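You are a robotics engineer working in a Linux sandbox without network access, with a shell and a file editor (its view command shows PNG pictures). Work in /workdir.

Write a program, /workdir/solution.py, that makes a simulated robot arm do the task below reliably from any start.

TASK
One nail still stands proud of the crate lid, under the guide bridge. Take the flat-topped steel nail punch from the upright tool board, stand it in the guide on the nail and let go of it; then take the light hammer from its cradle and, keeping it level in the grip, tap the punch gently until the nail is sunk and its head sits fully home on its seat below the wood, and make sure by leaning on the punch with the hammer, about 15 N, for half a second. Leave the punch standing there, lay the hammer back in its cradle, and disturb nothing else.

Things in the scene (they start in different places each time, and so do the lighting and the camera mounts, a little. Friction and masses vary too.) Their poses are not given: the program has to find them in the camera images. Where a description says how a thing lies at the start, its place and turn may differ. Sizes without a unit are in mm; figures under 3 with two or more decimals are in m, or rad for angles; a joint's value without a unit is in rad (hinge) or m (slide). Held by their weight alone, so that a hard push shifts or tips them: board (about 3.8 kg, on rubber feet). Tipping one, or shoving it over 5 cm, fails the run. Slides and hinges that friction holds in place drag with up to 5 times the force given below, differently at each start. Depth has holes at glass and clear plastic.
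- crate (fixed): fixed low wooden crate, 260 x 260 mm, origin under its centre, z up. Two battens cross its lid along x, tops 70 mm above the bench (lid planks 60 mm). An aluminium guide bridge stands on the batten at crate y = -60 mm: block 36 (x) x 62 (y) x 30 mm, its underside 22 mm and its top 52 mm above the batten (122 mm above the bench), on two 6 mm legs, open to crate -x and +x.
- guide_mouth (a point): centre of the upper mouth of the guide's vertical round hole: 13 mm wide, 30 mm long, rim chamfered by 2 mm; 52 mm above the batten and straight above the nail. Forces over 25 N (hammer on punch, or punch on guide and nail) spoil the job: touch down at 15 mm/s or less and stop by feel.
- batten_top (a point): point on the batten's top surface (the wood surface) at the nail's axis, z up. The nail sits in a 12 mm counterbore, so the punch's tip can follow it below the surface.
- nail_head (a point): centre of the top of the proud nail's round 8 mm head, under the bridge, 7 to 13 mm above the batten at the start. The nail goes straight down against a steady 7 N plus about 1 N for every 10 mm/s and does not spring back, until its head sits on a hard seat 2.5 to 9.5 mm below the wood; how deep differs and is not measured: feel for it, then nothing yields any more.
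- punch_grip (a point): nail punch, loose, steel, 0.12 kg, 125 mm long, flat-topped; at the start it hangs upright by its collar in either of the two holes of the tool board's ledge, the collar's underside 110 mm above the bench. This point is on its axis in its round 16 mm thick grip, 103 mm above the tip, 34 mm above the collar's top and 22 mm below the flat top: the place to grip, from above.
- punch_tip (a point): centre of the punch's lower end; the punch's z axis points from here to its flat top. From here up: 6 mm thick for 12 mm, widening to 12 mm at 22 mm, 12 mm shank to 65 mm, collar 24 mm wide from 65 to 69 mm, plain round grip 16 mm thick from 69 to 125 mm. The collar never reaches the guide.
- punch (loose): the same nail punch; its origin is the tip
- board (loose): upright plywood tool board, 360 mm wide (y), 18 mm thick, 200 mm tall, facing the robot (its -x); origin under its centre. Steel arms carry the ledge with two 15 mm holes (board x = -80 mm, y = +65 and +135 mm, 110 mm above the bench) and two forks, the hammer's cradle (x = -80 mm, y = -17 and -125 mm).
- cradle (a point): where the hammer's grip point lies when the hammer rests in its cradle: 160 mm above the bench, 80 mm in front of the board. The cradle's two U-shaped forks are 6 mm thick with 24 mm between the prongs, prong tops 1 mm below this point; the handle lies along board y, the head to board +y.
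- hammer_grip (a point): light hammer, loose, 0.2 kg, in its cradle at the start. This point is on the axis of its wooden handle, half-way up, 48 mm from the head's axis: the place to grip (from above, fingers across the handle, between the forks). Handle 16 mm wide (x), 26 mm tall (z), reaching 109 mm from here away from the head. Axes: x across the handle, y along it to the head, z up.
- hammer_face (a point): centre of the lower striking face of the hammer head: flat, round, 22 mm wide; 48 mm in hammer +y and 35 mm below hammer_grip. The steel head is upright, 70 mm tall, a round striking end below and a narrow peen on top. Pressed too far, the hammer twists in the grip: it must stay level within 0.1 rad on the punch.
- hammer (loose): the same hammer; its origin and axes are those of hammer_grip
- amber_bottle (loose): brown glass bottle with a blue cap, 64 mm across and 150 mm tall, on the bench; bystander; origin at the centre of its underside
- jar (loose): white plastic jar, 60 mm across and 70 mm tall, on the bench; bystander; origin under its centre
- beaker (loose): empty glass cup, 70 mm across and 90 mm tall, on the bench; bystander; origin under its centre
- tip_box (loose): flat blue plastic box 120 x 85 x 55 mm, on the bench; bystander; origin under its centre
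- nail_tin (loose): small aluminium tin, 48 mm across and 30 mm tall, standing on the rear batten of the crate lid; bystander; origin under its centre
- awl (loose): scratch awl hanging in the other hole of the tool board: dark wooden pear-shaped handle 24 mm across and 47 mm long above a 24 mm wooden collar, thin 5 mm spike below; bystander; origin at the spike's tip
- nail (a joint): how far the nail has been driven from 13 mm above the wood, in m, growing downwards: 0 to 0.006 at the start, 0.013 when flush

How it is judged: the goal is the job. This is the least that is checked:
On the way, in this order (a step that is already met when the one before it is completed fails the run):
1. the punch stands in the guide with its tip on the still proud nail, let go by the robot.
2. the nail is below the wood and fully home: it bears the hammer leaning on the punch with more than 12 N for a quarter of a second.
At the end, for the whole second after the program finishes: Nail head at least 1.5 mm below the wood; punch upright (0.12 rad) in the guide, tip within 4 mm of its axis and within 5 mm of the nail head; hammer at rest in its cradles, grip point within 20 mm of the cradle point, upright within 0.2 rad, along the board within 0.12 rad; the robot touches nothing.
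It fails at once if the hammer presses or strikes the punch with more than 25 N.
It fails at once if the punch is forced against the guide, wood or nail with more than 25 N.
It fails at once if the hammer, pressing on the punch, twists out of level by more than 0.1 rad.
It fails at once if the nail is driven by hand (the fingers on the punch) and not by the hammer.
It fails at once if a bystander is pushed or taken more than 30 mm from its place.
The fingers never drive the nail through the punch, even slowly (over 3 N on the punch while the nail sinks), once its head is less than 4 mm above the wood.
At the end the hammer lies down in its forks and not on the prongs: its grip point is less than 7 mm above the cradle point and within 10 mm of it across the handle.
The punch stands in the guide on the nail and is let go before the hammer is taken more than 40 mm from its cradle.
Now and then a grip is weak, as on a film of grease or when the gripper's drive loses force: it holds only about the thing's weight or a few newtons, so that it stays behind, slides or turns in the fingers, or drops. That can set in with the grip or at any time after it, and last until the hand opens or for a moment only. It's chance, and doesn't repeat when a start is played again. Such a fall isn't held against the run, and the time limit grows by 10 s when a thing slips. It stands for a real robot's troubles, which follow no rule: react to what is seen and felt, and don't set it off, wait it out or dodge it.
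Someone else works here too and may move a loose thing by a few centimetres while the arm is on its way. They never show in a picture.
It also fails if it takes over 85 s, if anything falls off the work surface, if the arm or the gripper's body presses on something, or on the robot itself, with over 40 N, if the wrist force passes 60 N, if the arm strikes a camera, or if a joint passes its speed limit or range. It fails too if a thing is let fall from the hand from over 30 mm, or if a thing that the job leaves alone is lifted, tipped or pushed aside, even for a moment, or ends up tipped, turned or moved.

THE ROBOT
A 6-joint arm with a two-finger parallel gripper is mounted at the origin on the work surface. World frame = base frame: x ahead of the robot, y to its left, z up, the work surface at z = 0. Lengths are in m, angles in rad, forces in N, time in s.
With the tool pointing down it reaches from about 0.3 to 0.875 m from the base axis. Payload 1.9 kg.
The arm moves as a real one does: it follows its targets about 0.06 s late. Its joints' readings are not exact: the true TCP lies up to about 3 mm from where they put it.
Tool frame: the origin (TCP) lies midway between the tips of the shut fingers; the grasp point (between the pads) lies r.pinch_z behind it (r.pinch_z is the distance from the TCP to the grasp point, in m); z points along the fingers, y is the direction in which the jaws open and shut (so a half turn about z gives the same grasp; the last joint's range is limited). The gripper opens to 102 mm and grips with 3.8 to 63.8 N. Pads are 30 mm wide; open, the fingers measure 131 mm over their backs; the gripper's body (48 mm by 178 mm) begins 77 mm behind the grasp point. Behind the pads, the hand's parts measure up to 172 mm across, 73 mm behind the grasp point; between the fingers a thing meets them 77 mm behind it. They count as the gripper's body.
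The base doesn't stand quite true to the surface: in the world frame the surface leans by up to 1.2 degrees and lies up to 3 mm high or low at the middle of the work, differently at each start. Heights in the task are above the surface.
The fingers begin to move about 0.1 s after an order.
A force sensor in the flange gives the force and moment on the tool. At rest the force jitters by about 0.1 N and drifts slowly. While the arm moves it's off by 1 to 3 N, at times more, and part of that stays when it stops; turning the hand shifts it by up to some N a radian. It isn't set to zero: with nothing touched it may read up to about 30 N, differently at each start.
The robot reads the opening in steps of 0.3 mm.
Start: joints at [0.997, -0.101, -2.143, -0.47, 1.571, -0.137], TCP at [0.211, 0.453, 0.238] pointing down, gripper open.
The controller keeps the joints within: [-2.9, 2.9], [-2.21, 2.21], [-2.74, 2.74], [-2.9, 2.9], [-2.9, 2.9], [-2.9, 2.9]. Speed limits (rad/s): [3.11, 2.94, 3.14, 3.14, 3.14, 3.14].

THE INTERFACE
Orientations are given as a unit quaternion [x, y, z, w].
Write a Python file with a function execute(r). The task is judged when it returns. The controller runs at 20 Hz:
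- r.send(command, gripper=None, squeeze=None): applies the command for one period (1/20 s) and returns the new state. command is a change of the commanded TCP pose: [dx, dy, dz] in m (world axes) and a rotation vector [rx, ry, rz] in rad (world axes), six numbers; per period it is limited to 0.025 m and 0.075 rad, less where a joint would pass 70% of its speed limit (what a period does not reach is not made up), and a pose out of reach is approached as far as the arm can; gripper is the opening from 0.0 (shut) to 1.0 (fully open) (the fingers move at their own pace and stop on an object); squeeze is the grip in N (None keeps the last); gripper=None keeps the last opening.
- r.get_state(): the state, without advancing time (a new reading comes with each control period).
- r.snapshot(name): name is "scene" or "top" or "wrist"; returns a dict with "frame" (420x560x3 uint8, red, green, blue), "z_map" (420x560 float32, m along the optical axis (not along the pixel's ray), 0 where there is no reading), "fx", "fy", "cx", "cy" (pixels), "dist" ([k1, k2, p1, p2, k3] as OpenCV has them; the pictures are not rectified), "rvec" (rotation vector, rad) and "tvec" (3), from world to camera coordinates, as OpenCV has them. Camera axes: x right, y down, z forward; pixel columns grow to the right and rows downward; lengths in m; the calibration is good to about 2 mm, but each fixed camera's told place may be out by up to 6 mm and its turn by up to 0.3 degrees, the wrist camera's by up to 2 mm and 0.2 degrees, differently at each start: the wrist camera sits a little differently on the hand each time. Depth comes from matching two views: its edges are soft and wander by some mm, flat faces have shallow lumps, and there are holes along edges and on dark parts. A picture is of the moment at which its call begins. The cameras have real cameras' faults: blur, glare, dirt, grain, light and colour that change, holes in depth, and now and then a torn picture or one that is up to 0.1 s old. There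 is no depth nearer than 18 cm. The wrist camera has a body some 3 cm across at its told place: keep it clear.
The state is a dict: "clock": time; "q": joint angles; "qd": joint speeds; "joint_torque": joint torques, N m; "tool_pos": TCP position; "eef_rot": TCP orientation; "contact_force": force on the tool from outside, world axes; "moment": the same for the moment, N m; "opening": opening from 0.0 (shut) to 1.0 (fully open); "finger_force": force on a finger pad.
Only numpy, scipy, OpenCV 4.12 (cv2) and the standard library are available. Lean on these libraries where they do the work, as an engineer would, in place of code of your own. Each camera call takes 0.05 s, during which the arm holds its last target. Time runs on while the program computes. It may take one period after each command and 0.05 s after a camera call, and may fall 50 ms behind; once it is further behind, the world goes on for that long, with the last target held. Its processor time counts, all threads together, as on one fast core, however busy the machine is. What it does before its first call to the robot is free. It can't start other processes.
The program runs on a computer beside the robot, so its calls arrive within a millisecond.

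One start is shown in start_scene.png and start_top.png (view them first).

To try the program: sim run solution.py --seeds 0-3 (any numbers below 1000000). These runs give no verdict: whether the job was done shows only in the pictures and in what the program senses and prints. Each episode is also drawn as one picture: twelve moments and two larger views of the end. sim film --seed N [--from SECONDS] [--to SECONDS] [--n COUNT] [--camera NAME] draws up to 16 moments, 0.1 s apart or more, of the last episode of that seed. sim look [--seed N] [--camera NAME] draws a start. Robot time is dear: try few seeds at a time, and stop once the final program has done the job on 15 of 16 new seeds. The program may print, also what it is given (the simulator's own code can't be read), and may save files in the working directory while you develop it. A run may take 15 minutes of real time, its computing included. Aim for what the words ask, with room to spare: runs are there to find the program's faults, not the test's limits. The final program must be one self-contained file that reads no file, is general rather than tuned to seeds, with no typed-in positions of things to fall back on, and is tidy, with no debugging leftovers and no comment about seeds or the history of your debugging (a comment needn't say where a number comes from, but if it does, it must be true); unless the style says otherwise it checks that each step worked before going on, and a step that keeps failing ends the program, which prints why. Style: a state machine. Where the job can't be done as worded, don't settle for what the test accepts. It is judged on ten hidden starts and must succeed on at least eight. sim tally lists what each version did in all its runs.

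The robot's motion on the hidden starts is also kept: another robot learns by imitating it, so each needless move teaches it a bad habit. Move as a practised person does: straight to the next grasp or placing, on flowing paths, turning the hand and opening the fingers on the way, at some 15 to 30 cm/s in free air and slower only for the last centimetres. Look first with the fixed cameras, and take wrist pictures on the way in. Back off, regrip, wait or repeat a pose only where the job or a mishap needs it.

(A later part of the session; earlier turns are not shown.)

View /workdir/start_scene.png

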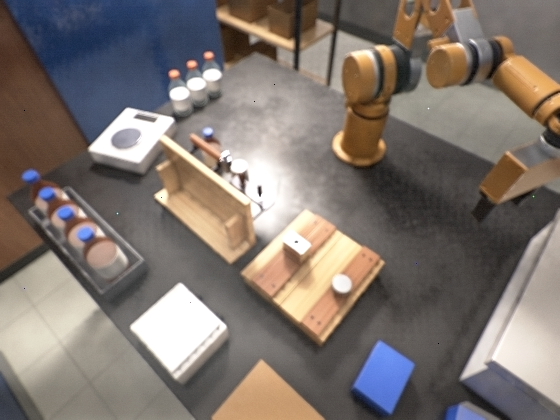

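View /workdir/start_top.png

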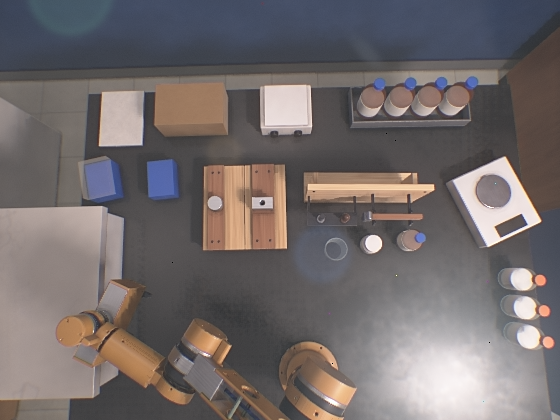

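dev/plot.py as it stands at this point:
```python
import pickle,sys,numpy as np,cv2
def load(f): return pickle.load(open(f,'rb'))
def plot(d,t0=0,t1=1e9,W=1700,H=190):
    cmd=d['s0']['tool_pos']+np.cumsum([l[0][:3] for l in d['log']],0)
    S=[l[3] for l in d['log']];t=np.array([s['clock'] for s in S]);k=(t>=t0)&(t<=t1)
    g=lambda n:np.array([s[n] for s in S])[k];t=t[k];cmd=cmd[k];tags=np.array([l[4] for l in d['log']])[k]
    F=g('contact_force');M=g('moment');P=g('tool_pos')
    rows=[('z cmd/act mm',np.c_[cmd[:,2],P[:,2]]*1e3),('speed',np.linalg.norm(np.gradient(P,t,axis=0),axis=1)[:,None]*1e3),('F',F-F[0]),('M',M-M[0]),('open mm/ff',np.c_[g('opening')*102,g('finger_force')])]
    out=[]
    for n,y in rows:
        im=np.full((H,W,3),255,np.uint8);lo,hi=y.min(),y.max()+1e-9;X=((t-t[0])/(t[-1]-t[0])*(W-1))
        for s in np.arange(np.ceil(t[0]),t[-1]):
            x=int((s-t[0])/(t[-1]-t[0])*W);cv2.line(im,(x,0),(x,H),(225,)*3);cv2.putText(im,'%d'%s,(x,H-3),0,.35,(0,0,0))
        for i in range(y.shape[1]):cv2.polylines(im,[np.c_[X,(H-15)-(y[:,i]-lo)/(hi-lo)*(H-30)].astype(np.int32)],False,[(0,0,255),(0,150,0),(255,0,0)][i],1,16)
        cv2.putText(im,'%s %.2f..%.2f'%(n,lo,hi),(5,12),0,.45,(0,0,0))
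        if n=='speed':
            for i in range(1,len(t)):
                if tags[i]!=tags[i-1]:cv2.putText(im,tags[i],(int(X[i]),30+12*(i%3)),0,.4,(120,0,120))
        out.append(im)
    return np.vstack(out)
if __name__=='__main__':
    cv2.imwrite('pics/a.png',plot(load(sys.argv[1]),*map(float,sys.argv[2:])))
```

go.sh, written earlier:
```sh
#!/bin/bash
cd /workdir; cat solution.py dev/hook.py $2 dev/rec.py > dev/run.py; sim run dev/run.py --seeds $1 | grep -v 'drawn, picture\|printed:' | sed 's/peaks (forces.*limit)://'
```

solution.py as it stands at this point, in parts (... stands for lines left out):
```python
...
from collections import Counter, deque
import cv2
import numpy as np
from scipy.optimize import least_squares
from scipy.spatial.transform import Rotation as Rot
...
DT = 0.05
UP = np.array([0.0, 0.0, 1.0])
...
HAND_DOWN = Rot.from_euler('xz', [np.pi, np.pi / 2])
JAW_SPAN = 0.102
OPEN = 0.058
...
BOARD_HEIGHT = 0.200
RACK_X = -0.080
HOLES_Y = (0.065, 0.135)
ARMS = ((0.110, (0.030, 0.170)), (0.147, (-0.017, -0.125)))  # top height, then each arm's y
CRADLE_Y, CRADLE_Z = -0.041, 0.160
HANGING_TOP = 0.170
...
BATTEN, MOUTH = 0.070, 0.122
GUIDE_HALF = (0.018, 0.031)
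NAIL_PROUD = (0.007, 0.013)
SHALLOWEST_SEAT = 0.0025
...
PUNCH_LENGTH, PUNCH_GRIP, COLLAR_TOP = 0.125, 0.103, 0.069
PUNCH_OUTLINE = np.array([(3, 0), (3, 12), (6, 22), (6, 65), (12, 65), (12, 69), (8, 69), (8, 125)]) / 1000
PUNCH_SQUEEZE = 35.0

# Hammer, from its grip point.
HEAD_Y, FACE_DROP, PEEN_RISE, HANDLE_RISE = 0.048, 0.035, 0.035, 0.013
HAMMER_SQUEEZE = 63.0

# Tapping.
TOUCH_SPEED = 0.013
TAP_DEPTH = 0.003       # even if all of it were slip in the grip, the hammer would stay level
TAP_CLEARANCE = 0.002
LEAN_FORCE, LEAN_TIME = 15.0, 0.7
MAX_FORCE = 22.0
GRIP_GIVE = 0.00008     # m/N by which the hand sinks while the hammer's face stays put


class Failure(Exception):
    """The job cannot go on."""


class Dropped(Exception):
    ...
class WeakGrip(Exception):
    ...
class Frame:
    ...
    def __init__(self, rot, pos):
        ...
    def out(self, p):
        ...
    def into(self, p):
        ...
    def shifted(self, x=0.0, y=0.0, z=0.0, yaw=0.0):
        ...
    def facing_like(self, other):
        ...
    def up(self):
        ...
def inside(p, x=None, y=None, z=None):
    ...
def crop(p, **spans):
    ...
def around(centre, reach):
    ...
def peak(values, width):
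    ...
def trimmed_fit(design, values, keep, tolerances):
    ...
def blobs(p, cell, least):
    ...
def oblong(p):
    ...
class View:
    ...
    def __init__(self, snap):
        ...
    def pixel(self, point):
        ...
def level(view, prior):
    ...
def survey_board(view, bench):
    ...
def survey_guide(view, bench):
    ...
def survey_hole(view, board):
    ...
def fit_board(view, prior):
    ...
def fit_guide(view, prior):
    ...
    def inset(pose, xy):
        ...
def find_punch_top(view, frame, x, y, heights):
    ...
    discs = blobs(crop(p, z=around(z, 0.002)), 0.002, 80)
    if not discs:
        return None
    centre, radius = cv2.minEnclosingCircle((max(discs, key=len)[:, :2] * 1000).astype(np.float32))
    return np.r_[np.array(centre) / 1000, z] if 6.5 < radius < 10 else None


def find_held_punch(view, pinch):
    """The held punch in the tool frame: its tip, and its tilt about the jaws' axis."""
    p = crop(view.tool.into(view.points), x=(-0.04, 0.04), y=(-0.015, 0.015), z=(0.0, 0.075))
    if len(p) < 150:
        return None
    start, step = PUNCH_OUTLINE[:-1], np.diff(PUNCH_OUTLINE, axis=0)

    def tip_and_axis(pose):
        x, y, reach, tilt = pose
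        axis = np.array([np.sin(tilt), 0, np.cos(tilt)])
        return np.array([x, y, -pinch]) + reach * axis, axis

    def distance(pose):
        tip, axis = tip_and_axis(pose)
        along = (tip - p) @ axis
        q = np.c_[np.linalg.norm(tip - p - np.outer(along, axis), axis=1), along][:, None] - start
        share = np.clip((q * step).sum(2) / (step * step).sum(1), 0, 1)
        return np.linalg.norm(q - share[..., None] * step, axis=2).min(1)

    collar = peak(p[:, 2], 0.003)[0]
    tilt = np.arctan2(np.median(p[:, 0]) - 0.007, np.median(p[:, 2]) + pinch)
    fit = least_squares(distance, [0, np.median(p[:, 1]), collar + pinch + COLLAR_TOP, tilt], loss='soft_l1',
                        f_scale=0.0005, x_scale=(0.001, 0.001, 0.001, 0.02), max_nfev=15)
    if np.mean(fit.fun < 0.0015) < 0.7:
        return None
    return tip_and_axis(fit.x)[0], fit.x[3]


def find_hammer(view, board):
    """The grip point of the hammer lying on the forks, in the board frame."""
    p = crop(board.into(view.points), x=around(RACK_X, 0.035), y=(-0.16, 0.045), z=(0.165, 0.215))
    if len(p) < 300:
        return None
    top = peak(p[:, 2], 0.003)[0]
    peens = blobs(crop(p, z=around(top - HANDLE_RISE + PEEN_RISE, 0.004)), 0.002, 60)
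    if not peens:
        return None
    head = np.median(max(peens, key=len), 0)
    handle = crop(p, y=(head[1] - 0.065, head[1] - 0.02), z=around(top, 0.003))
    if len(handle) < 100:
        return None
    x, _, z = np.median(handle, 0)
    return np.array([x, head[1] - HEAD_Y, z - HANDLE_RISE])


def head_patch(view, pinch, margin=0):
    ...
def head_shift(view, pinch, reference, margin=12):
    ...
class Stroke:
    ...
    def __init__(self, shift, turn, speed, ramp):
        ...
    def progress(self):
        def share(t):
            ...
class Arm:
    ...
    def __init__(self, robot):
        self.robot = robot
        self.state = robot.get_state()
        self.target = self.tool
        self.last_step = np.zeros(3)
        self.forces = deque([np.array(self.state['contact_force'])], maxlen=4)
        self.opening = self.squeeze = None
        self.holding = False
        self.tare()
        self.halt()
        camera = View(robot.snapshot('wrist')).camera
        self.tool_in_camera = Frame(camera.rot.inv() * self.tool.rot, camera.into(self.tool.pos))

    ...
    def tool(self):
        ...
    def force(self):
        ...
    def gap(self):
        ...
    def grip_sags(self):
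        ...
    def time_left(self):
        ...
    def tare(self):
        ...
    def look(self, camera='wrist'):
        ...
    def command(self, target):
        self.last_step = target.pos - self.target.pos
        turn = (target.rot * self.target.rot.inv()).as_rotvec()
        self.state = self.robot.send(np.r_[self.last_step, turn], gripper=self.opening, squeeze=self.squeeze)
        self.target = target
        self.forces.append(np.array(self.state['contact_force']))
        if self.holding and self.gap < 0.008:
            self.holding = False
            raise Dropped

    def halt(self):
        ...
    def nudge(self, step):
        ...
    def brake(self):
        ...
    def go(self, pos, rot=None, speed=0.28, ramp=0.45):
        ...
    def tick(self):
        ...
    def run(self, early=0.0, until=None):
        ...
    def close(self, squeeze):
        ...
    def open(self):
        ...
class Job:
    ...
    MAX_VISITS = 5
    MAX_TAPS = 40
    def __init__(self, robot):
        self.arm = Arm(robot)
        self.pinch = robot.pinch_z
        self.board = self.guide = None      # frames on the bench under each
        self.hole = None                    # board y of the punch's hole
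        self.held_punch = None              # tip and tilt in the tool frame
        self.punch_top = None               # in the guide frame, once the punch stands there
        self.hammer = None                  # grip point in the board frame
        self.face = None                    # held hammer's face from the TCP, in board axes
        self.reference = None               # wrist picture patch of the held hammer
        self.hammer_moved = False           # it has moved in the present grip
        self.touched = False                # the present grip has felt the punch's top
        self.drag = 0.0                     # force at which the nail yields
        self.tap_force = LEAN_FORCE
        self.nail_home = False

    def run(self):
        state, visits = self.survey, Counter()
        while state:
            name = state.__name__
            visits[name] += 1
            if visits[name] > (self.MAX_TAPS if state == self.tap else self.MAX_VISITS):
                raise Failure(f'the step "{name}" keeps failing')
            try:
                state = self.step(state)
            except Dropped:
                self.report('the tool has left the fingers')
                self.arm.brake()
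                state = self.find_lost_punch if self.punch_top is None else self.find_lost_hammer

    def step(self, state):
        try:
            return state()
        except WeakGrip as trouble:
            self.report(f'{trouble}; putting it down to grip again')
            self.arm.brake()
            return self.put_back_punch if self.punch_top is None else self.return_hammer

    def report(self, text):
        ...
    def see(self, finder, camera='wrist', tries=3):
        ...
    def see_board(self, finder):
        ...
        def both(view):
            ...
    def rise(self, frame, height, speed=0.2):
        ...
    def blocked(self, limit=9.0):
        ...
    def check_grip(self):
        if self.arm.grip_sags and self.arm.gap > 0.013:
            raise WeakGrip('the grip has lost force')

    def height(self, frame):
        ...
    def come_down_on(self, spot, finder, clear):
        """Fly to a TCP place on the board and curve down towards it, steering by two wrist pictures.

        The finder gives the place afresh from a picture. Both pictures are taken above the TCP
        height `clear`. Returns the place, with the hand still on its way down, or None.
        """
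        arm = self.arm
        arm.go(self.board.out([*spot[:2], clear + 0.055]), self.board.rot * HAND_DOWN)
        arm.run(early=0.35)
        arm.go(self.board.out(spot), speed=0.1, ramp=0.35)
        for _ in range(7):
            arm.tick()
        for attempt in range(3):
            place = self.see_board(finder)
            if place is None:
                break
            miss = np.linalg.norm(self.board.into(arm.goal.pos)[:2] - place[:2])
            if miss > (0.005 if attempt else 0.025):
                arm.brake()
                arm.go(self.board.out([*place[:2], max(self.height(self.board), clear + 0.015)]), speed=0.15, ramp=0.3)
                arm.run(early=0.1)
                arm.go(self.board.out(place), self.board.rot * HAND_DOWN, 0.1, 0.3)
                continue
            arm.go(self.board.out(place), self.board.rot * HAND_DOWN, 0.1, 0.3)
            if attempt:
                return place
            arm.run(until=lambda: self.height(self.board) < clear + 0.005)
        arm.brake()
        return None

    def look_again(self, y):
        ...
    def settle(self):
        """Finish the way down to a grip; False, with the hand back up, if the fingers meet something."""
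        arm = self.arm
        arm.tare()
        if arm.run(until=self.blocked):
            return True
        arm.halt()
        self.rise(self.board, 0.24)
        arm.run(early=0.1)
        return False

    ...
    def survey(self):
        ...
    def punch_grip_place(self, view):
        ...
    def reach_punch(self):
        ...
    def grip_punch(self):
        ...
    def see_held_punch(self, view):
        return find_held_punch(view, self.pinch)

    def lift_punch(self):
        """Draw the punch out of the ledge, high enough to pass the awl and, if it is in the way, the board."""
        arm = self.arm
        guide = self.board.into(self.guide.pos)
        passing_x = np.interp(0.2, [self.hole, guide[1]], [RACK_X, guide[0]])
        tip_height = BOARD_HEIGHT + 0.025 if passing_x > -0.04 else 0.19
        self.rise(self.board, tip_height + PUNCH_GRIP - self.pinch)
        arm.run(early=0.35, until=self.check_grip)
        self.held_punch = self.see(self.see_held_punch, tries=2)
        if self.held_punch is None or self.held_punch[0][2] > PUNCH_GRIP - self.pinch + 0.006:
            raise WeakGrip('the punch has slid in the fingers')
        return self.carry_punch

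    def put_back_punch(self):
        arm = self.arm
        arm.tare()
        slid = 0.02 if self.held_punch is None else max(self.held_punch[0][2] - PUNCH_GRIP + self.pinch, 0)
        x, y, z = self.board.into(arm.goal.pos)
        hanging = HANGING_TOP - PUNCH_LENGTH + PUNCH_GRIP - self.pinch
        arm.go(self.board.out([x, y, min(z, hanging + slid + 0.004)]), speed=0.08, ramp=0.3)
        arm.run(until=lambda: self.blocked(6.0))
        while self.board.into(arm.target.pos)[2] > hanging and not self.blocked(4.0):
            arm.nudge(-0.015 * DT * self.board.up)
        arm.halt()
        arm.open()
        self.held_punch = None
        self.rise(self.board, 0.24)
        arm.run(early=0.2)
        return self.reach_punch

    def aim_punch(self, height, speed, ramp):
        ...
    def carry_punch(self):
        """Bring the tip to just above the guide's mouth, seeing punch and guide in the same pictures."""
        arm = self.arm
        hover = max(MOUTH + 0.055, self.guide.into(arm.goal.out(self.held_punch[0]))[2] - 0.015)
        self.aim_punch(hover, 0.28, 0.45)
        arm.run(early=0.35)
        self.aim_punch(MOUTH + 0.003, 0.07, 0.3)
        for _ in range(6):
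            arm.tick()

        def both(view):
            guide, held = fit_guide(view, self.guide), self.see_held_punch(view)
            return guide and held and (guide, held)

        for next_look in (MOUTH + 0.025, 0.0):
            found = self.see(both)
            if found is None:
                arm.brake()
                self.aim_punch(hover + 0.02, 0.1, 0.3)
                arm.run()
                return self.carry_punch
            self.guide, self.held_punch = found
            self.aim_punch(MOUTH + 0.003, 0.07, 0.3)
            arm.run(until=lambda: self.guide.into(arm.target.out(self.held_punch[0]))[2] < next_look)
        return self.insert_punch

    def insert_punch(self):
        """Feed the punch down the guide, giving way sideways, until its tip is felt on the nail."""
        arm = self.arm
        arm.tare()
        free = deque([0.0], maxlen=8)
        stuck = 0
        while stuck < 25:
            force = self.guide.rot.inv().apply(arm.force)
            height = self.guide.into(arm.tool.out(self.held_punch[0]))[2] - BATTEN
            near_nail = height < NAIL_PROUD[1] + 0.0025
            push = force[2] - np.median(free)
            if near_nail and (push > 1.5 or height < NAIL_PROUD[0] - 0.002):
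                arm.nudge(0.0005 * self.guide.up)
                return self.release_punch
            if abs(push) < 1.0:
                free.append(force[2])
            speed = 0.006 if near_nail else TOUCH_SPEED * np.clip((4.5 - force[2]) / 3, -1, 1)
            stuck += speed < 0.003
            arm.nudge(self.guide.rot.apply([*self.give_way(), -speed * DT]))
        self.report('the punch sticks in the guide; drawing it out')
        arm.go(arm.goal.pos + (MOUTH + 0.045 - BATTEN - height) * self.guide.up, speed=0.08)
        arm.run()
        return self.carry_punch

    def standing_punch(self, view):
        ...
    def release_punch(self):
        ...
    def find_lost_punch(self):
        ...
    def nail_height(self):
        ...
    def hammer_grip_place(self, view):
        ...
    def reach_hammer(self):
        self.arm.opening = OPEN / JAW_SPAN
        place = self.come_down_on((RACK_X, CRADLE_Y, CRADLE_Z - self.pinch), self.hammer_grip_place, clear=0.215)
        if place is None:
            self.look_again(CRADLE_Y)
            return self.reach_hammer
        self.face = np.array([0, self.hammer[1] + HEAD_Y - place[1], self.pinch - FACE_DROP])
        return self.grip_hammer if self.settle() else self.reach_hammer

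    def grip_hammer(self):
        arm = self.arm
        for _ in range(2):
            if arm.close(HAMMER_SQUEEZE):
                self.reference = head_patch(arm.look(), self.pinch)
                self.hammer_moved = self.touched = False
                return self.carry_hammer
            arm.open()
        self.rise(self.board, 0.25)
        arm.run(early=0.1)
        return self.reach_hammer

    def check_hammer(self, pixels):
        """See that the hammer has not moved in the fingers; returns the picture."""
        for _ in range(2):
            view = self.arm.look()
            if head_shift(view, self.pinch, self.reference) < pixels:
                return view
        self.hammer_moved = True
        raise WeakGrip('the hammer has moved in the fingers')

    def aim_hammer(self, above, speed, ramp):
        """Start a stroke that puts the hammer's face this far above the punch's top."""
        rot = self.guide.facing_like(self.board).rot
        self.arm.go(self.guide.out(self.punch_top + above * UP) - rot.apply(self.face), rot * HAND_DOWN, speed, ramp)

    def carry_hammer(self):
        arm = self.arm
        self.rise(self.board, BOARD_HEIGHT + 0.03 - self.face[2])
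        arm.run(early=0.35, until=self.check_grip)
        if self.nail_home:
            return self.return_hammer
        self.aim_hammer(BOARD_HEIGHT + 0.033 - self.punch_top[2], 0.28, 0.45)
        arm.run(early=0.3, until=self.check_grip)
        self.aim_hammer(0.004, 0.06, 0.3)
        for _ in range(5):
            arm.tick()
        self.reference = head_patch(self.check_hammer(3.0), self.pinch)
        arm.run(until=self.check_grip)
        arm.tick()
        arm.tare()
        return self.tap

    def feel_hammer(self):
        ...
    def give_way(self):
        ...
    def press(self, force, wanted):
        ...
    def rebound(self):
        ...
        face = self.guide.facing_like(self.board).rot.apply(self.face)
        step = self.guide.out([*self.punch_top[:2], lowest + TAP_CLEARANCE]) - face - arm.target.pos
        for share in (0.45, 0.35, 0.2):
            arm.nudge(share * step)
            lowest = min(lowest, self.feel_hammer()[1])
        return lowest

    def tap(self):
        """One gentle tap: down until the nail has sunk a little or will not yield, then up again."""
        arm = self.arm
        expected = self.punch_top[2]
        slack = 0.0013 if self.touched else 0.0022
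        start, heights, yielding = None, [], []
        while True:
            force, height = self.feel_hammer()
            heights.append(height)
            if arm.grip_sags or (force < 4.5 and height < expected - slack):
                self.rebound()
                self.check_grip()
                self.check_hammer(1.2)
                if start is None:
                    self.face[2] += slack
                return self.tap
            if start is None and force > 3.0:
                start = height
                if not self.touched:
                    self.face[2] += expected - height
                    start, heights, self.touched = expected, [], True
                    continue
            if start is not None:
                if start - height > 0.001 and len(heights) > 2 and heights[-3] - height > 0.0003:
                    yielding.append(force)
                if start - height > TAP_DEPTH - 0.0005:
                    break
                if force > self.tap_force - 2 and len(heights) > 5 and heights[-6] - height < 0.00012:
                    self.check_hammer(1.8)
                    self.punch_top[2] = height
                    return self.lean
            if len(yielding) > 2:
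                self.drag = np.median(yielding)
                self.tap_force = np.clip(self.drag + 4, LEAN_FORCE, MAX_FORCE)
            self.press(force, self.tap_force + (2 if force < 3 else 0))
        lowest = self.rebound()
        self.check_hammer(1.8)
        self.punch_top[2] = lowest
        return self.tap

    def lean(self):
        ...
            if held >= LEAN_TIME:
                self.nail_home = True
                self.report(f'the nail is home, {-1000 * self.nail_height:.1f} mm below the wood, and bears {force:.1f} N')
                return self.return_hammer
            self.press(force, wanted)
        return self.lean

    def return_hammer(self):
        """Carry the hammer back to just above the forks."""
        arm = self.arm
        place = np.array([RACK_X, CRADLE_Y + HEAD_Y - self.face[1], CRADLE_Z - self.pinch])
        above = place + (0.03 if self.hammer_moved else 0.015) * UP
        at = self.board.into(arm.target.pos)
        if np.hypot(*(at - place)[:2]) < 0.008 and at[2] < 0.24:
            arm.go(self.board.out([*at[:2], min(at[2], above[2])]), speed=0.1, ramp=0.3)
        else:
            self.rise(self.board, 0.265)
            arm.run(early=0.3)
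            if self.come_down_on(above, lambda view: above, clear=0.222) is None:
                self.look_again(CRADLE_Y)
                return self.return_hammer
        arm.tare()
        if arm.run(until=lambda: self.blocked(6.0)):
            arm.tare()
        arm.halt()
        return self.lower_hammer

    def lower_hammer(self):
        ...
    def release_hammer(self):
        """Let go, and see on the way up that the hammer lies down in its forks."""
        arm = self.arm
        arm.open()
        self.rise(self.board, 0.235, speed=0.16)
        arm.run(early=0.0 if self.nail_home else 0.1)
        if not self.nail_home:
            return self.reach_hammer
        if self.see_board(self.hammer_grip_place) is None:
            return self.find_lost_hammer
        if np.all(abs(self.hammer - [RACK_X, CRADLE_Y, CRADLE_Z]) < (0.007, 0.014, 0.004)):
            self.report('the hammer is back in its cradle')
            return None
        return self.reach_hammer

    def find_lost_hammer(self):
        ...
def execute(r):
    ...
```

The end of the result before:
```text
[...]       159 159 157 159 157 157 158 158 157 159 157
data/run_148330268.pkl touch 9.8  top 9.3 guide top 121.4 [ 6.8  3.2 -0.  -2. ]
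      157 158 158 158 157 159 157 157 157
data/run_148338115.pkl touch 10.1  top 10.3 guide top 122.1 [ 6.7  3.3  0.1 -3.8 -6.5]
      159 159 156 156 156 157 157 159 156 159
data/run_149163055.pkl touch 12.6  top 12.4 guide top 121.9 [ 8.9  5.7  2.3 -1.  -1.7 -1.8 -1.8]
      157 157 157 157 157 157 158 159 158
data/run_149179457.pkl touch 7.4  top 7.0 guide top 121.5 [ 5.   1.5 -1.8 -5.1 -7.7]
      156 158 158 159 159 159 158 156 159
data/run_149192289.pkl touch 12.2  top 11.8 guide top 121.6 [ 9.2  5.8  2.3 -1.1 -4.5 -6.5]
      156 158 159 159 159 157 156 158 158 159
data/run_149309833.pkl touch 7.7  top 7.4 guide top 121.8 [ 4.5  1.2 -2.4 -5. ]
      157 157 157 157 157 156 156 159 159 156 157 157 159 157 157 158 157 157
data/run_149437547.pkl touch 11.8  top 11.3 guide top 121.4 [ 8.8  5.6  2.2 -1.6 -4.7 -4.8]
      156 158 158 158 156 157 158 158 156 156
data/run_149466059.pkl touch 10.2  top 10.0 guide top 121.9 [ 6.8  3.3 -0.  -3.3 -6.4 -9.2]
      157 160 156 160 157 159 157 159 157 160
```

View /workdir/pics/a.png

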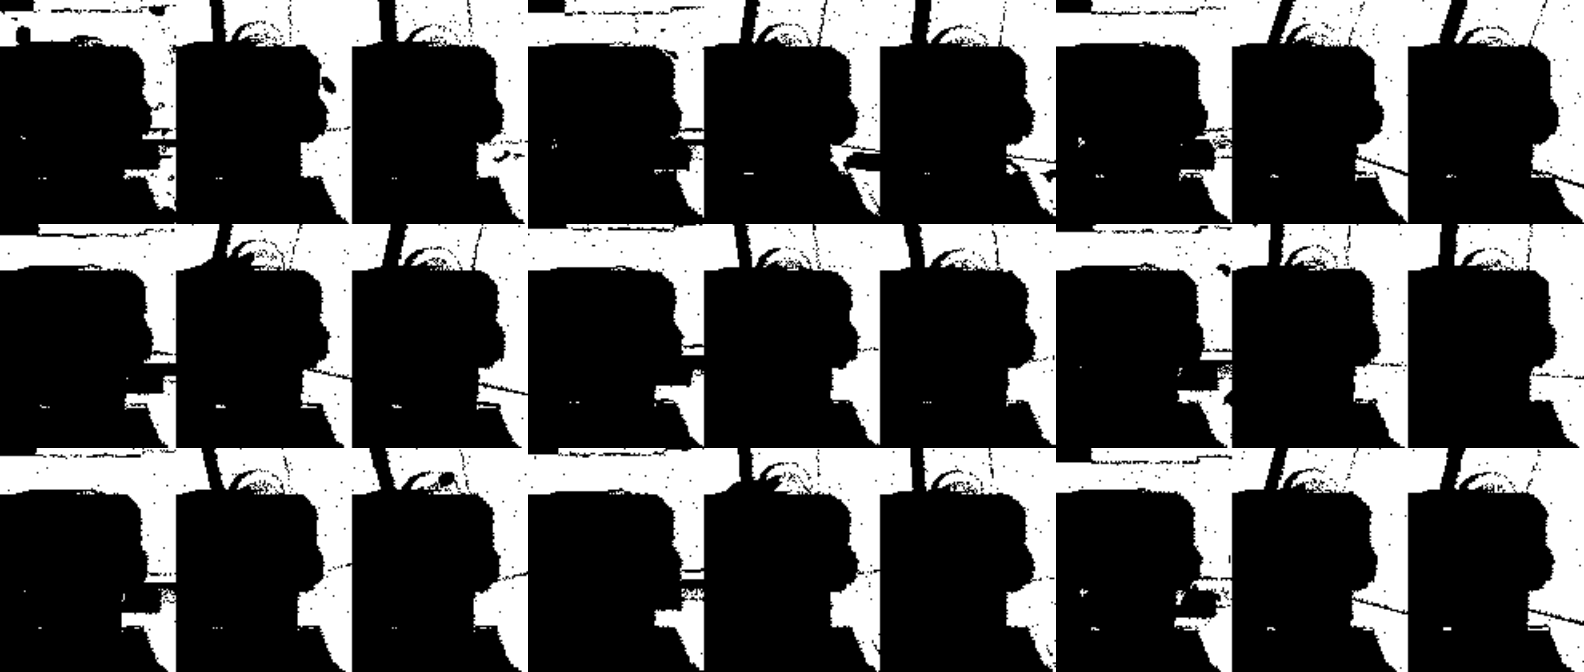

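```bash
cd /workdir; cat > dev/t.py <<'E'
import sys,glob;sys.path.insert(0,'.')
from plot import *
np.set_printoptions(precision=1,suppress=True,linewidth=250)
for f in sorted(glob.glob('data/run_14[89]*')):
    d=load(f);i=[i for i,l in enumerate(d['log']) if l[4]=='insert_punch'];S=[l[3] for l in d['log'][i[0]:i[-1]+4]]
    F=np.array([s['contact_force'] for s in S]);F-=F[:5].mean(0);z=np.array([s['tool_pos'][2] for s in S])*1e3
    print(f,'maxlat',np.abs(F[:,:2]).max(0),'maxFz before',F[:-8,2].max().round(1));print('  Fz',F[-18:,2]);print('  dz',(np.diff(z)[-18:]*10))
E
python3 dev/t.py
```

```text
data/run_148318540.pkl maxlat [1.2 1.2] maxFz before 0.9
  Fz [ 0.   0.1  0.  -0.4 -0.2 -0.3 -0.2 -0.4 -0.2 -0.3 -0.2 -0.1 -0.4  2.2  3.7  3.6  3.5  0.9]
  dz [-3.3 -3.1 -3.1 -2.9 -3.1 -2.9 -3.  -3.  -2.9 -3.1 -3.  -2.9 -3.  -0.9 -0.2 -0.   0.1 -0.6]
data/run_148328974.pkl maxlat [0.9 1.1] maxFz before 1.4
  Fz [0.4 0.3 0.3 0.3 0.3 0.2 0.1 0.5 0.6 0.7 0.9 0.7 1.1 2.4 3.5 3.2 3.1 1.7]
  dz [-6.4 -6.5 -6.5 -6.4 -6.6 -6.4 -6.5 -6.4 -6.4 -6.5 -6.6 -6.3 -5.5 -0.3 -0.1  0.  -0.1 -0.2]
data/run_148330268.pkl maxlat [0.7 0.8] maxFz before 1.0
  Fz [ 0.3  0.5  0.6  0.5  0.6  0.4  0.5  0.3  0.4  0.3 -0.   0.2  0.7  2.9  3.5  3.5  3.3  1.4]
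  dz [-1.8 -2.  -2.5 -3.  -3.1 -3.2 -3.2 -3.2 -3.  -3.2 -3.  -3.  -2.9 -1.8 -0.1 -0.1  0.  -0.3]
data/run_148338115.pkl maxlat [1.1 1.5] maxFz before 0.4
  Fz [ 0.2  0.2  0.3  0.2  0.1  0.2 -0.1 -0.  -0.1  0.1  0.3  0.3  0.4  3.3  4.7  4.5  4.5  1.3]
  dz [-2.7 -1.9 -1.9 -2.4 -2.9 -3.2 -3.2 -3.2 -3.2 -3.  -3.  -3.  -3.  -1.3 -0.2 -0.  -0.  -0.3]
data/run_149163055.pkl maxlat [1.4 1. ] maxFz before 1.4
  Fz [0.6 0.7 0.5 0.2 0.7 0.4 0.3 0.3 0.7 0.5 0.7 0.7 0.8 3.2 4.1 4.  3.9 1.7]
  dz [-6.3 -6.3 -6.1 -6.2 -6.4 -6.6 -6.5 -5.4 -3.  -1.5 -1.8 -2.2 -3.  -1.7 -0.2 -0.1  0.1 -0.3]
data/run_149179457.pkl maxlat [1.7 1.2] maxFz before 0.5
  Fz [-0.2 -0.1 -0.  -0.2  0.   0.  -0.1 -0.4 -0.2 -0.2 -0.4 -0.4 -0.4  2.3  3.7  3.8  3.8  1. ]
  dz [-3.  -3.  -3.  -3.1 -3.  -2.9 -3.  -3.  -2.9 -2.7 -2.9 -3.  -3.1 -1.1 -0.1  0.  -0.  -0.8]
data/run_149192289.pkl maxlat [1.5 1.3] maxFz before 1.8
  Fz [ 0.2  0.2  0.3  0.4  0.1 -0.1 -0.2 -0.3 -0.1  0.  -0.2  0.3  0.4  2.6  3.8  3.7  3.7  1.3]
  dz [-6.4 -6.4 -6.6 -6.4 -6.4 -6.5 -6.5 -5.4 -2.9 -1.7 -1.9 -2.2 -2.9 -2.7 -0.2  0.  -0.  -0.3]
data/run_149309833.pkl maxlat [1.2 1.7] maxFz before 0.6
  Fz [0.1 0.2 0.2 0.3 0.3 0.3 0.3 0.1 0.5 0.1 0.1 0.3 0.5 2.8 3.6 3.2 3.2 1.5]
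  dz [-3.1 -3.1 -2.8 -3.1 -3.  -3.  -3.  -3.  -3.  -3.  -3.1 -2.8 -3.1 -1.7 -0.1 -0.  -0.  -0.3]
data/run_149437547.pkl maxlat [1.3 1.5] maxFz before 0.7
  Fz [ 0.5  0.2 -0.1 -0.4 -0.2 -0.  -0.1 -0.4  0.1 -0.1  0.  -0.   0.5  3.   4.8  4.7  4.5  1. ]
  dz [-6.4 -6.6 -6.5 -5.4 -2.8 -1.8 -1.9 -2.4 -2.9 -3.1 -3.4 -3.2 -3.1 -0.3 -0.4  0.1 -0.1 -0.7]
data/run_149466059.pkl maxlat [1.2 1.6] maxFz before 2.9
  Fz [-0.2 -0.2 -0.1 -0.1  0.1 -0.1  0.   0.2  0.3  0.2  0.3  0.5  0.2  2.   3.6  3.5  3.4  1.4]
  dz [-5.3 -2.9 -1.8 -1.7 -2.5 -3.  -3.1 -3.2 -3.3 -3.2 -3.  -3.1 -3.  -2.9 -0.2 -0.   0.  -0.2]
```

```bash
cd /workdir; cat > dev/ff.py <<'E'
import sys
from plot import *
for f in sys.argv[1:]:
  d=load(f);last=None;print(f)
  for l in d['log']:
    s=l[3];v=(round(s['finger_force'],0),round(s['opening']*102,1))
    if v!=last and (v[0]>0 or (last and last[0]>0)):print((l[4],round(s['clock'],2),*v),end=' ')
    last=v
  print()
E
python3 dev/ff.py data/run_14[89]*; python3 dev/plot.py data/run_148328974.pkl 4 13
```

View /workdir/pics/a.png

```text
data/run_148318540.pkl
('grip_punch', 4.6, 35.0, 15.2) ('release_punch', 12.0, 0.0, 21.9) ('grip_hammer', 16.3, 63.0, 15.8) ('release_hammer', 29.15, 0.0, 22.4) 
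data/run_148328974.pkl
('grip_punch', 4.65, 35.0, 15.2) ('insert_punch', 9.9, 20.0, 15.5) ('insert_punch', 9.95, 9.0, 15.8) ('insert_punch', 10.0, 35.0, 15.2) ('release_punch', 11.2, 0.0, 21.9) ('grip_hammer', 15.4, 63.0, 15.8) ('release_hammer', 29.85, 0.0, 22.4) 
data/run_148330268.pkl
('grip_punch', 4.85, 35.0, 15.2) ('release_punch', 12.6, 0.0, 21.9) ('grip_hammer', 17.25, 63.0, 15.8) ('release_hammer', 31.0, 0.0, 22.4) 
data/run_148338115.pkl
('grip_punch', 4.75, 35.0, 15.2) ('release_punch', 12.15, 0.0, 21.9) ('grip_hammer', 16.65, 63.0, 15.8) ('release_hammer', 31.3, 0.0, 22.4) 
data/run_149163055.pkl
('grip_punch', 4.6, 35.0, 15.2) ('release_punch', 11.75, 0.0, 21.9) ('grip_hammer', 16.2, 63.0, 15.8) 
data/run_149179457.pkl
('grip_punch', 4.6, 35.0, 15.2) ('release_punch', 12.35, 0.0, 21.9) ('grip_hammer', 16.6, 63.0, 15.8) ('release_hammer', 30.15, 0.0, 22.4) 
data/run_149192289.pkl
('grip_punch', 4.85, 35.0, 15.2) ('release_punch', 12.0, 0.0, 21.9) ('grip_hammer', 16.45, 63.0, 15.8) ('release_hammer', 31.7, 0.0, 22.4) 
data/run_149309833.pkl
('grip_punch', 4.4, 35.0, 15.2) ('release_punch', 12.0, 0.0, 21.9) ('grip_hammer', 16.05, 63.0, 15.8) ('release_hammer', 22.65, 0.0, 22.4) ('grip_hammer', 25.65, 63.0, 15.8) ('release_hammer', 32.25, 0.0, 22.4) ('grip_hammer', 35.25, 63.0, 15.8) ('release_hammer', 47.55, 0.0, 22.4) 
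data/run_149437547.pkl
('grip_punch', 4.8, 35.0, 15.2) ('release_punch', 11.95, 0.0, 21.9) ('grip_hammer', 16.2, 63.0, 15.8) ('release_hammer', 30.85, 0.0, 22.4) 
data/run_149466059.pkl
('grip_punch', 4.8, 35.0, 15.2) ('release_punch', 12.3, 0.0, 21.9) ('grip_hammer', 16.75, 63.0, 15.8) ('release_hammer', 32.15, 0.0, 22.4)
```

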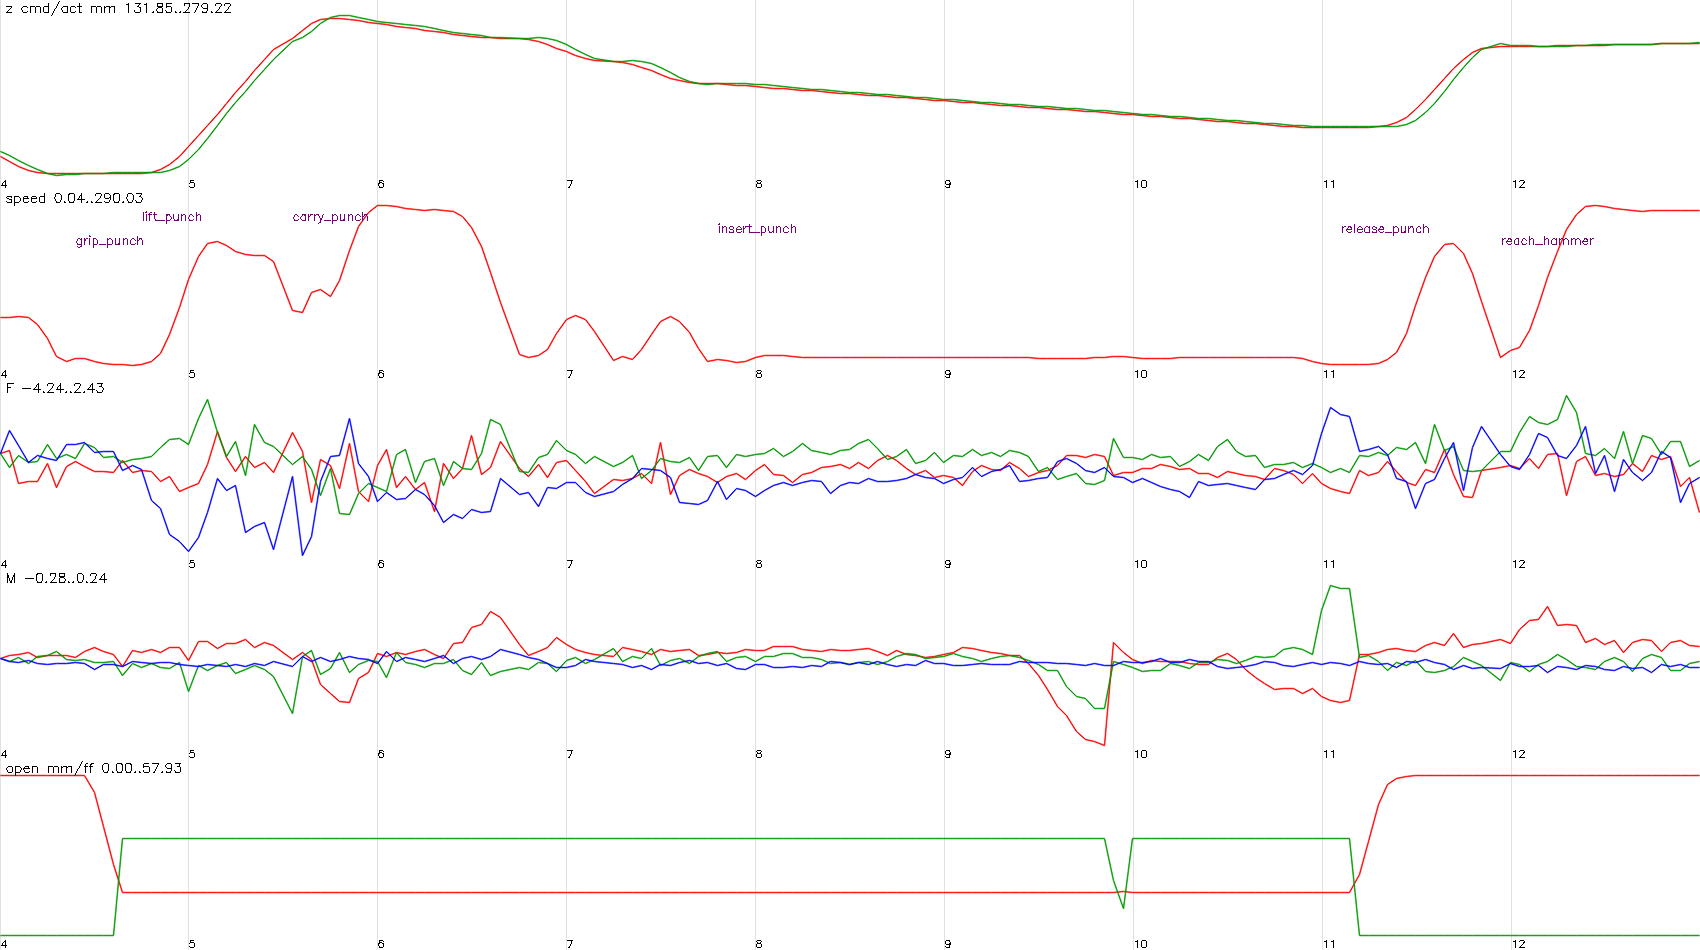

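```bash
cd /workdir; cat > dev/ed.py <<'E'
s=open('/workdir/solution.py').read()
def rep(a,b):
    global s
    assert s.count(a)==1,(s.count(a),a)
    s=s.replace(a,b)
def between(a,b,new):
    global s
    i=s.index(a);j=s.index(b,i);s=s[:i]+new+s[j:]
def save(): open('/workdir/solution.py','w').write(s)
E
cat > dev/p.py <<'E'
from ed import *
rep("TAP_DEPTH = 0.003       #","TAP_DEPTH = 0.0022      #")
rep("GRIP_GIVE = 0.00008 ","GRIP_GIVE = 0.00004 ")
rep("TAP_DEPTH - 0.0005","TAP_DEPTH")
rep('''def find_held_punch(view, pinch):
    """The held punch in the tool frame: its tip, and its tilt about the jaws' axis."""
    p = crop(view.tool.into(view.points), x=(-0.04, 0.04), y=(-0.015, 0.015), z=(0.0, 0.075))
''','''def find_held_punch(view, pinch, guide):
    """The held punch in the tool frame: its tip, and its tilt about the jaws' axis."""
    p = crop(view.tool.into(view.points), x=(-0.04, 0.04), y=(-0.015, 0.015), z=(0.0, 0.075))
    p = p[guide.into(view.tool.out(p))[:, 2] > MOUTH + 0.008]
''')
rep("find_held_punch(view, self.pinch)","find_held_punch(view, self.pinch, self.guide)")
rep('''def find_hammer(''','''def find_collar(view, guide):
    """Height of the standing punch's top, from the rim of its collar that shows past the hammer."""
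    p = crop(guide.into(view.points), x=(-0.03, 0.03), y=(-0.03, 0.03), z=(MOUTH - 0.004, MOUTH + 0.033))
    radius = np.hypot(p[:, 0], p[:, 1])
    block = p[(radius > 0.016) & (p[:, 2] < MOUTH + 0.004), 2]
    collar = p[(radius < 0.0125) & (p[:, 2] > MOUTH + 0.005), 2]
    if len(block) < 30 or len(collar) < 30:
        return None
    z, count = peak(collar, 0.002)
    return z - np.median(block) + MOUTH + PUNCH_LENGTH - COLLAR_TOP if count >= 20 else None


def find_hammer(''')
rep('''        self.holding = False
        self.tare()''','''        self.holding = False
        self.sag_time = 0.0
        self.tare()''')
rep('''        if self.holding and self.gap < 0.008:''','''        self.sag_time = self.sag_time + DT if self.holding and self.grip_sags else 0.0
        if self.holding and self.gap < 0.008:''')
rep("if self.arm.grip_sags and self.arm.gap > 0.013:","if self.arm.sag_time > 0.175:")
rep('''            self.arm.brake()
            return self.put_back_punch''','''            self.arm.brake()
            self.hammer_moved = True
            return self.put_back_punch''')
rep('''        self.hammer_moved = True
        raise WeakGrip''','''        raise WeakGrip''')
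rep("self.hammer_moved = False           # it has moved in the present grip","self.hammer_moved = False           # it may have moved in the present grip")
between("        stuck = 0\n","        self.report('the punch sticks",'''        stuck = 0
        while stuck < 25:
            force = arm.force @ self.guide.up
            height = self.guide.into(arm.tool.out(self.held_punch[0]))[2] - BATTEN
            near_nail = height < NAIL_PROUD[1] + 0.0025
            push = force - np.median(free)
            if near_nail and (push > 1.5 or height < NAIL_PROUD[0] - 0.002):
                arm.nudge(0.0005 * self.guide.up)
                return self.release_punch
            if abs(push) < 1.0:
                free.append(force)
            speed = 0.006 if near_nail else TOUCH_SPEED * np.clip((3.5 - push) / 2.5, -1, 1)
            arm.nudge(self.guide.rot.apply([*self.give_way(), -speed * DT]))
            if speed < 0.003:
                stuck += 1
                if stuck % 8 == 3:
                    # An early stop may be the nail all the same, if the punch has slid in the fingers.
                    self.held_punch = self.see_held_punch(arm.look()) or self.held_punch
''')
rep('''        self.face = np.array([0, self.hammer[1] + HEAD_Y - place[1], self.pinch - FACE_DROP])
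''','')
rep('''        place = self.come_down_on((RACK_X, CRADLE_Y, CRADLE_Z - self.pinch), self.hammer_grip_place, clear=0.215)
        if place is None:''','''        spot = (RACK_X, CRADLE_Y, CRADLE_Z - self.pinch)
        if self.come_down_on(spot, self.hammer_grip_place, clear=0.215) is None:''')
rep('''                self.reference = head_patch(arm.look(), self.pinch)
''','''                self.face = (self.hammer + [0, HEAD_Y, -FACE_DROP] - self.board.into(arm.tool.pos)) * [0, 1, 1]
                self.reference = head_patch(arm.look(), self.pinch)
''')
between("    def check_hammer","    def aim_hammer",'''    def check_hammer(self, pixels):
        """See that the hammer has not moved in the fingers; returns the picture and the head's shift."""
        for _ in range(2):
            view = self.arm.look()
            shift = head_shift(view, self.pinch, self.reference)
            if shift < pixels:
                return view, shift
        raise WeakGrip('the hammer has moved in the fingers')

''')
between("        self.aim_hammer(BOARD_HEIGHT","        arm.tick()\n        arm.tare()",'''        self.aim_hammer(BOARD_HEIGHT + 0.035 - self.punch_top[2], 0.28, 0.45)
        arm.run(early=0.3, until=self.check_grip)
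        self.aim_hammer(0.004, 0.06, 0.3)
        for _ in range(5):
            arm.tick()
        # The light differs from that at the board, so a small shift only calls for an earlier slow approach.
        view, shift = self.check_hammer(6.0)
        self.reference = head_patch(view, self.pinch)
        seen = find_collar(view, self.guide)
        if seen is not None and self.punch_top[2] - seen > 0.0012:
            self.punch_top[2] = seen
        self.aim_hammer(max(0.004, 0.002 * shift + 0.001), 0.06, 0.25)
        arm.run(until=self.check_grip)
''')
between("    def tap(self)","    def return_hammer",'''    def back_off(self):
        """Lift off at once when the punch gives too easily, and make sure that it was not the grip that gave."""
        lowest = self.rebound()
        self.check_grip()
        self.check_hammer(1.2)
        self.punch_top[2] = min(self.punch_top[2], lowest)
        return self.tap

    def tap(self):
        """One gentle tap: down until the nail has sunk a little, then up again; or until it will not yield."""
        top = self.punch_top[2]
        heights, yielding = [], []
        for _ in range(100):
            force, height = self.feel_hammer()
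            slack = 0.0012 if self.touched else 0.002
            if self.arm.grip_sags or (force < 4.5 and height < top - slack):
                return self.back_off()
            if force > 3.0 and height > top + 0.002:
                self.rebound()
                raise WeakGrip('the hammer meets the punch too soon')
            if force > 3.0 and not self.touched:
                self.face[2] += top - height
                height, heights, self.touched = top, [], True
            heights.append(height)
            if height < top - TAP_DEPTH:
                break
            if force > self.tap_force - 2 and len(heights) > 5 and heights[-6] - height < 0.00012:
                seen = find_collar(self.check_hammer(1.8)[0], self.guide)
                self.punch_top[2] = height
                sunk = BATTEN + PUNCH_LENGTH - min(height, seen or height)
                return self.lean if sunk > SHALLOWEST_SEAT / 2 else self.tap_harder
            if height < top - 0.0005 and len(heights) > 2 and heights[-3] - height > 0.0003:
                yielding.append(force)
            if len(yielding) > 2:
                self.drag = np.median(yielding)
                self.tap_force = np.clip(self.drag + 4, LEAN_FORCE, MAX_FORCE)
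            self.press(force, self.tap_force)
        lowest = self.rebound()
        self.check_hammer(1.8)
        self.punch_top[2] = min(top, lowest)
        return self.tap

    def tap_harder(self):
        """The nail has stopped short of any seat."""
        if self.tap_force >= MAX_FORCE:
            self.tapping_over = True
            return self.return_hammer
        self.tap_force = min(self.tap_force + 3, MAX_FORCE)
        self.rebound()
        return self.tap

    def lean(self):
        """Lean on the punch: the nail is home if nothing yields any more."""
        wanted = np.clip(self.drag + 2.5, LEAN_FORCE, MAX_FORCE)
        held = 0.0
        for _ in range(60):
            force, height = self.feel_hammer()
            if self.arm.grip_sags or height < self.punch_top[2] - 0.0006:
                return self.back_off()
            held = held + DT if force > wanted - 1.5 else 0.0
            if held > LEAN_TIME:
                self.nail_home = self.tapping_over = True
                self.report(f'the nail is home, {-1000 * self.nail_height:.1f} mm deep, and bears {force:.1f} N')
                return self.return_hammer
            self.press(force, wanted)
        return self.lean

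''')
rep('''        self.nail_home = False
''','''        self.tapping_over = self.nail_home = False
''')
rep('''        if self.nail_home:
            return self.return_hammer''','''        if self.tapping_over:
            return self.return_hammer''')
rep('''early=0.0 if self.nail_home else 0.1)
        if not self.nail_home:''','''early=0.0 if self.tapping_over else 0.1)
        if not self.tapping_over:''')
rep('''            self.report('the hammer is back in its cradle')
''','''            self.report('the hammer is back in its cradle')
            if not self.nail_home:
                raise Failure('the nail does not yield to the greatest force allowed')
''')
between("        above = place + (0.03","        arm.tare()\n        if arm.run(until=lambda: self.blocked(6.0)):\n            arm.tare()",'''
        def above(view=None):
            moved = self.hammer_moved or (view and head_shift(view, self.pinch, self.reference) > 6.0)
            return place + (0.028 if moved else 0.012) * UP

        at = self.board.into(arm.target.pos)
        if np.hypot(*(at - place)[:2]) < 0.008 and at[2] < 0.24:
            arm.go(self.board.out([*at[:2], min(at[2], above()[2])]), speed=0.1, ramp=0.3)
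        else:
            self.rise(self.board, 0.265)
            arm.run(early=0.3)
            if self.come_down_on(above(), above, clear=0.222) is None:
                self.look_again(CRADLE_Y)
                return self.return_hammer
''')
save()
E
python3 dev/p.py
cat >> dev/hook.py <<'E'
_fc=find_collar
def find_collar(v,g):
    z=_fc(v,g);print('    collar',TAG[0],z and round((z-.195)*1e3,1));return z
_tap=Job.tap
def tap(self):
    f=self.face[2];t=self.touched;r=_tap(self)
    if not t: print('    touch offset %.1f'%((self.face[2]-f)*1e3))
    return r
Job.tap=tap
E
dev/go.sh 6,9,12-15
```

```text
seed 6: ran (31.58 s, 0.08 s of it while the program computed)
   {'wrist_N': 14.83, 'joint_speed': 0.28}
        held [-1.3  0.  92.5] -0.001
     12.7 s: the punch stands on the nail, 7.4 mm above the wood
        collar carry_hammer 7.7
        touch offset -0.5
        collar tap -4.7
        lean 24.55 drag 11.5 tapforce 15.5 nail -5.1 face [ -0.   47.6 -25.1]
     25.3 s: the nail is home, 5.1 mm deep, and bears 14.9 N
        return_hammer 25.3 drag 11.5 tapforce 15.5 nail -5.1 face [ -0.   47.6 -25.1]
     30.2 s: the hammer is back in its cradle
        hammer [-78.5 -41.1 159.6] shifts [3.2 0.1 0.  0.  0.  0.4 3.9 2. ]
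    /workdir/data/run_151319642.pkl
seed 9: ran (46.93 s, 0.07 s of it while the program computed)
   {'wrist_N': 16.73, 'joint_speed': 0.28}
        SAG True lift_punch 4.8 24.3 15.5
      5.0 s: the grip has lost force; putting it down to grip again
        SAG False put_back_punch 7.25 17.1 15.5
        SAG True lift_punch 10.25 20.8 15.5
     10.4 s: the grip has lost force; putting it down to grip again
        SAG False lift_punch 10.45 35.0 15.2
        held [-1.   0.1 92.4] 0.009
     22.6 s: the punch stands on the nail, 12.4 mm above the wood
        SAG True carry_hammer 26.5 35.4 15.8
     26.6 s: the grip has lost force; putting it down to grip again
        SAG False carry_hammer 26.8 0.0 7.6
     26.8 s: the tool has left the fingers
        collar carry_hammer 12.7
        touch offset -0.4
        collar tap -1.7
        lean 39.25 drag 11.7 tapforce 15.7 nail -1.5 face [ -0.   47.6 -24.7]
     40.3 s: the nail is home, 1.5 mm deep, and bears 14.8 N
        return_hammer 40.3 drag 11.7 tapforce 15.7 nail -1.5 face [ -0.   47.6 -24.7]
     45.5 s: the hammer is back in its cradle
        hammer [-78.2 -40.7 159.8] shifts [0.1 0.1 0.7 0.1 0.1 0.  1.  0.1 0. ]
    /workdir/data/run_151621618.pkl
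seed 12: ran (31.64 s, 0.09 s of it while the program computed)
   {'wrist_N': 14.98, 'joint_speed': 0.27}
        held [-0.2 -0.2 92.6] 0.015
     12.4 s: the punch stands on the nail, 8.9 mm above the wood
        collar carry_hammer 8.5
        touch offset 0.0
        collar tap -4.8
        lean 24.6 drag 10.7 tapforce 15.0 nail -4.3 face [ -0.   47.5 -24.7]
     25.2 s: the nail is home, 4.3 mm deep, and bears 15.0 N
        return_hammer 25.25 drag 10.7 tapforce 15.0 nail -4.3 face [ -0.   47.5 -24.7]
     30.2 s: the hammer is back in its cradle
        hammer [-78.9 -40.5 160.4] shifts [0.4 0.1 0.  0.1 0.1 0.4 0.6 0.7]
    /workdir/data/run_151347792.pkl
seed 13: ran (33.05 s)
   {'wrist_N': 16.24, 'joint_speed': 0.27}
        held [-1.4  0.3 92.3] -0.004
     12.4 s: the punch stands on the nail, 9.5 mm above the wood
        collar carry_hammer 10.1
        touch offset -0.8
        collar tap -5.1
        lean 25.8 drag 12.4 tapforce 16.4 nail -5.7 face [ -0.   47.5 -25.2]
     26.4 s: the nail is home, 5.7 mm deep, and bears 14.9 N
        return_hammer 26.45 drag 12.4 tapforce 16.4 nail -5.7 face [ -0.   47.5 -25.2]
     31.8 s: the hammer is back in its cradle
        hammer [-78.  -41.1 159.4] shifts [0.1 0.1 0.1 0.1 0.1 0.1 0.5 0.1 0. ]
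    /workdir/data/run_151359663.pkl
seed 14: ran (32.15 s, 0.05 s of it while the program computed)
   {'wrist_N': 16.21, 'joint_speed': 0.29}
        held [-1.  -0.3 92.2] 0.005
     12.9 s: the punch stands on the nail, 8.7 mm above the wood
        collar carry_hammer 8.3
        touch offset 0.2
        collar tap -2.1
        lean 24.8 drag 12.3 tapforce 16.3 nail -1.6 face [ -0.   47.7 -24.1]
     25.4 s: the nail is home, 1.6 mm deep, and bears 15.7 N
        return_hammer 25.45 drag 12.3 tapforce 16.3 nail -1.6 face [ -0.   47.7 -24.1]
     30.8 s: the hammer is back in its cradle
        hammer [-78.4 -41.6 160.4] shifts [0.2 0.1 0.1 0.1 1.  0.1 0.3]
    /workdir/data/run_151570712.pkl
seed 15: ran (34.56 s, 0.06 s of it while the program computed)
   {'wrist_N': 15.08, 'joint_speed': 0.31}
        held [-1.6 -1.4 92.4] -0.008
     12.6 s: the punch stands on the nail, 11.4 mm above the wood
        collar carry_hammer 12.5
        touch offset -0.8
        collar tap -4.5
        lean 26.9 drag 11.2 tapforce 15.2 nail -5.3 face [ -0.   47.6 -25.1]
     27.6 s: the nail is home, 5.3 mm deep, and bears 14.2 N
        return_hammer 27.55 drag 11.2 tapforce 15.2 nail -5.3 face [ -0.   47.6 -25.1]
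     33.2 s: the hammer is back in its cradle
        hammer [-80.6 -41.2 159. ] shifts [1.1 0.1 0.1 0.1 0.1 0.1 0.1 0.2 0.9 0.8]
    /workdir/data/run_151598023.pkl
6 run
```

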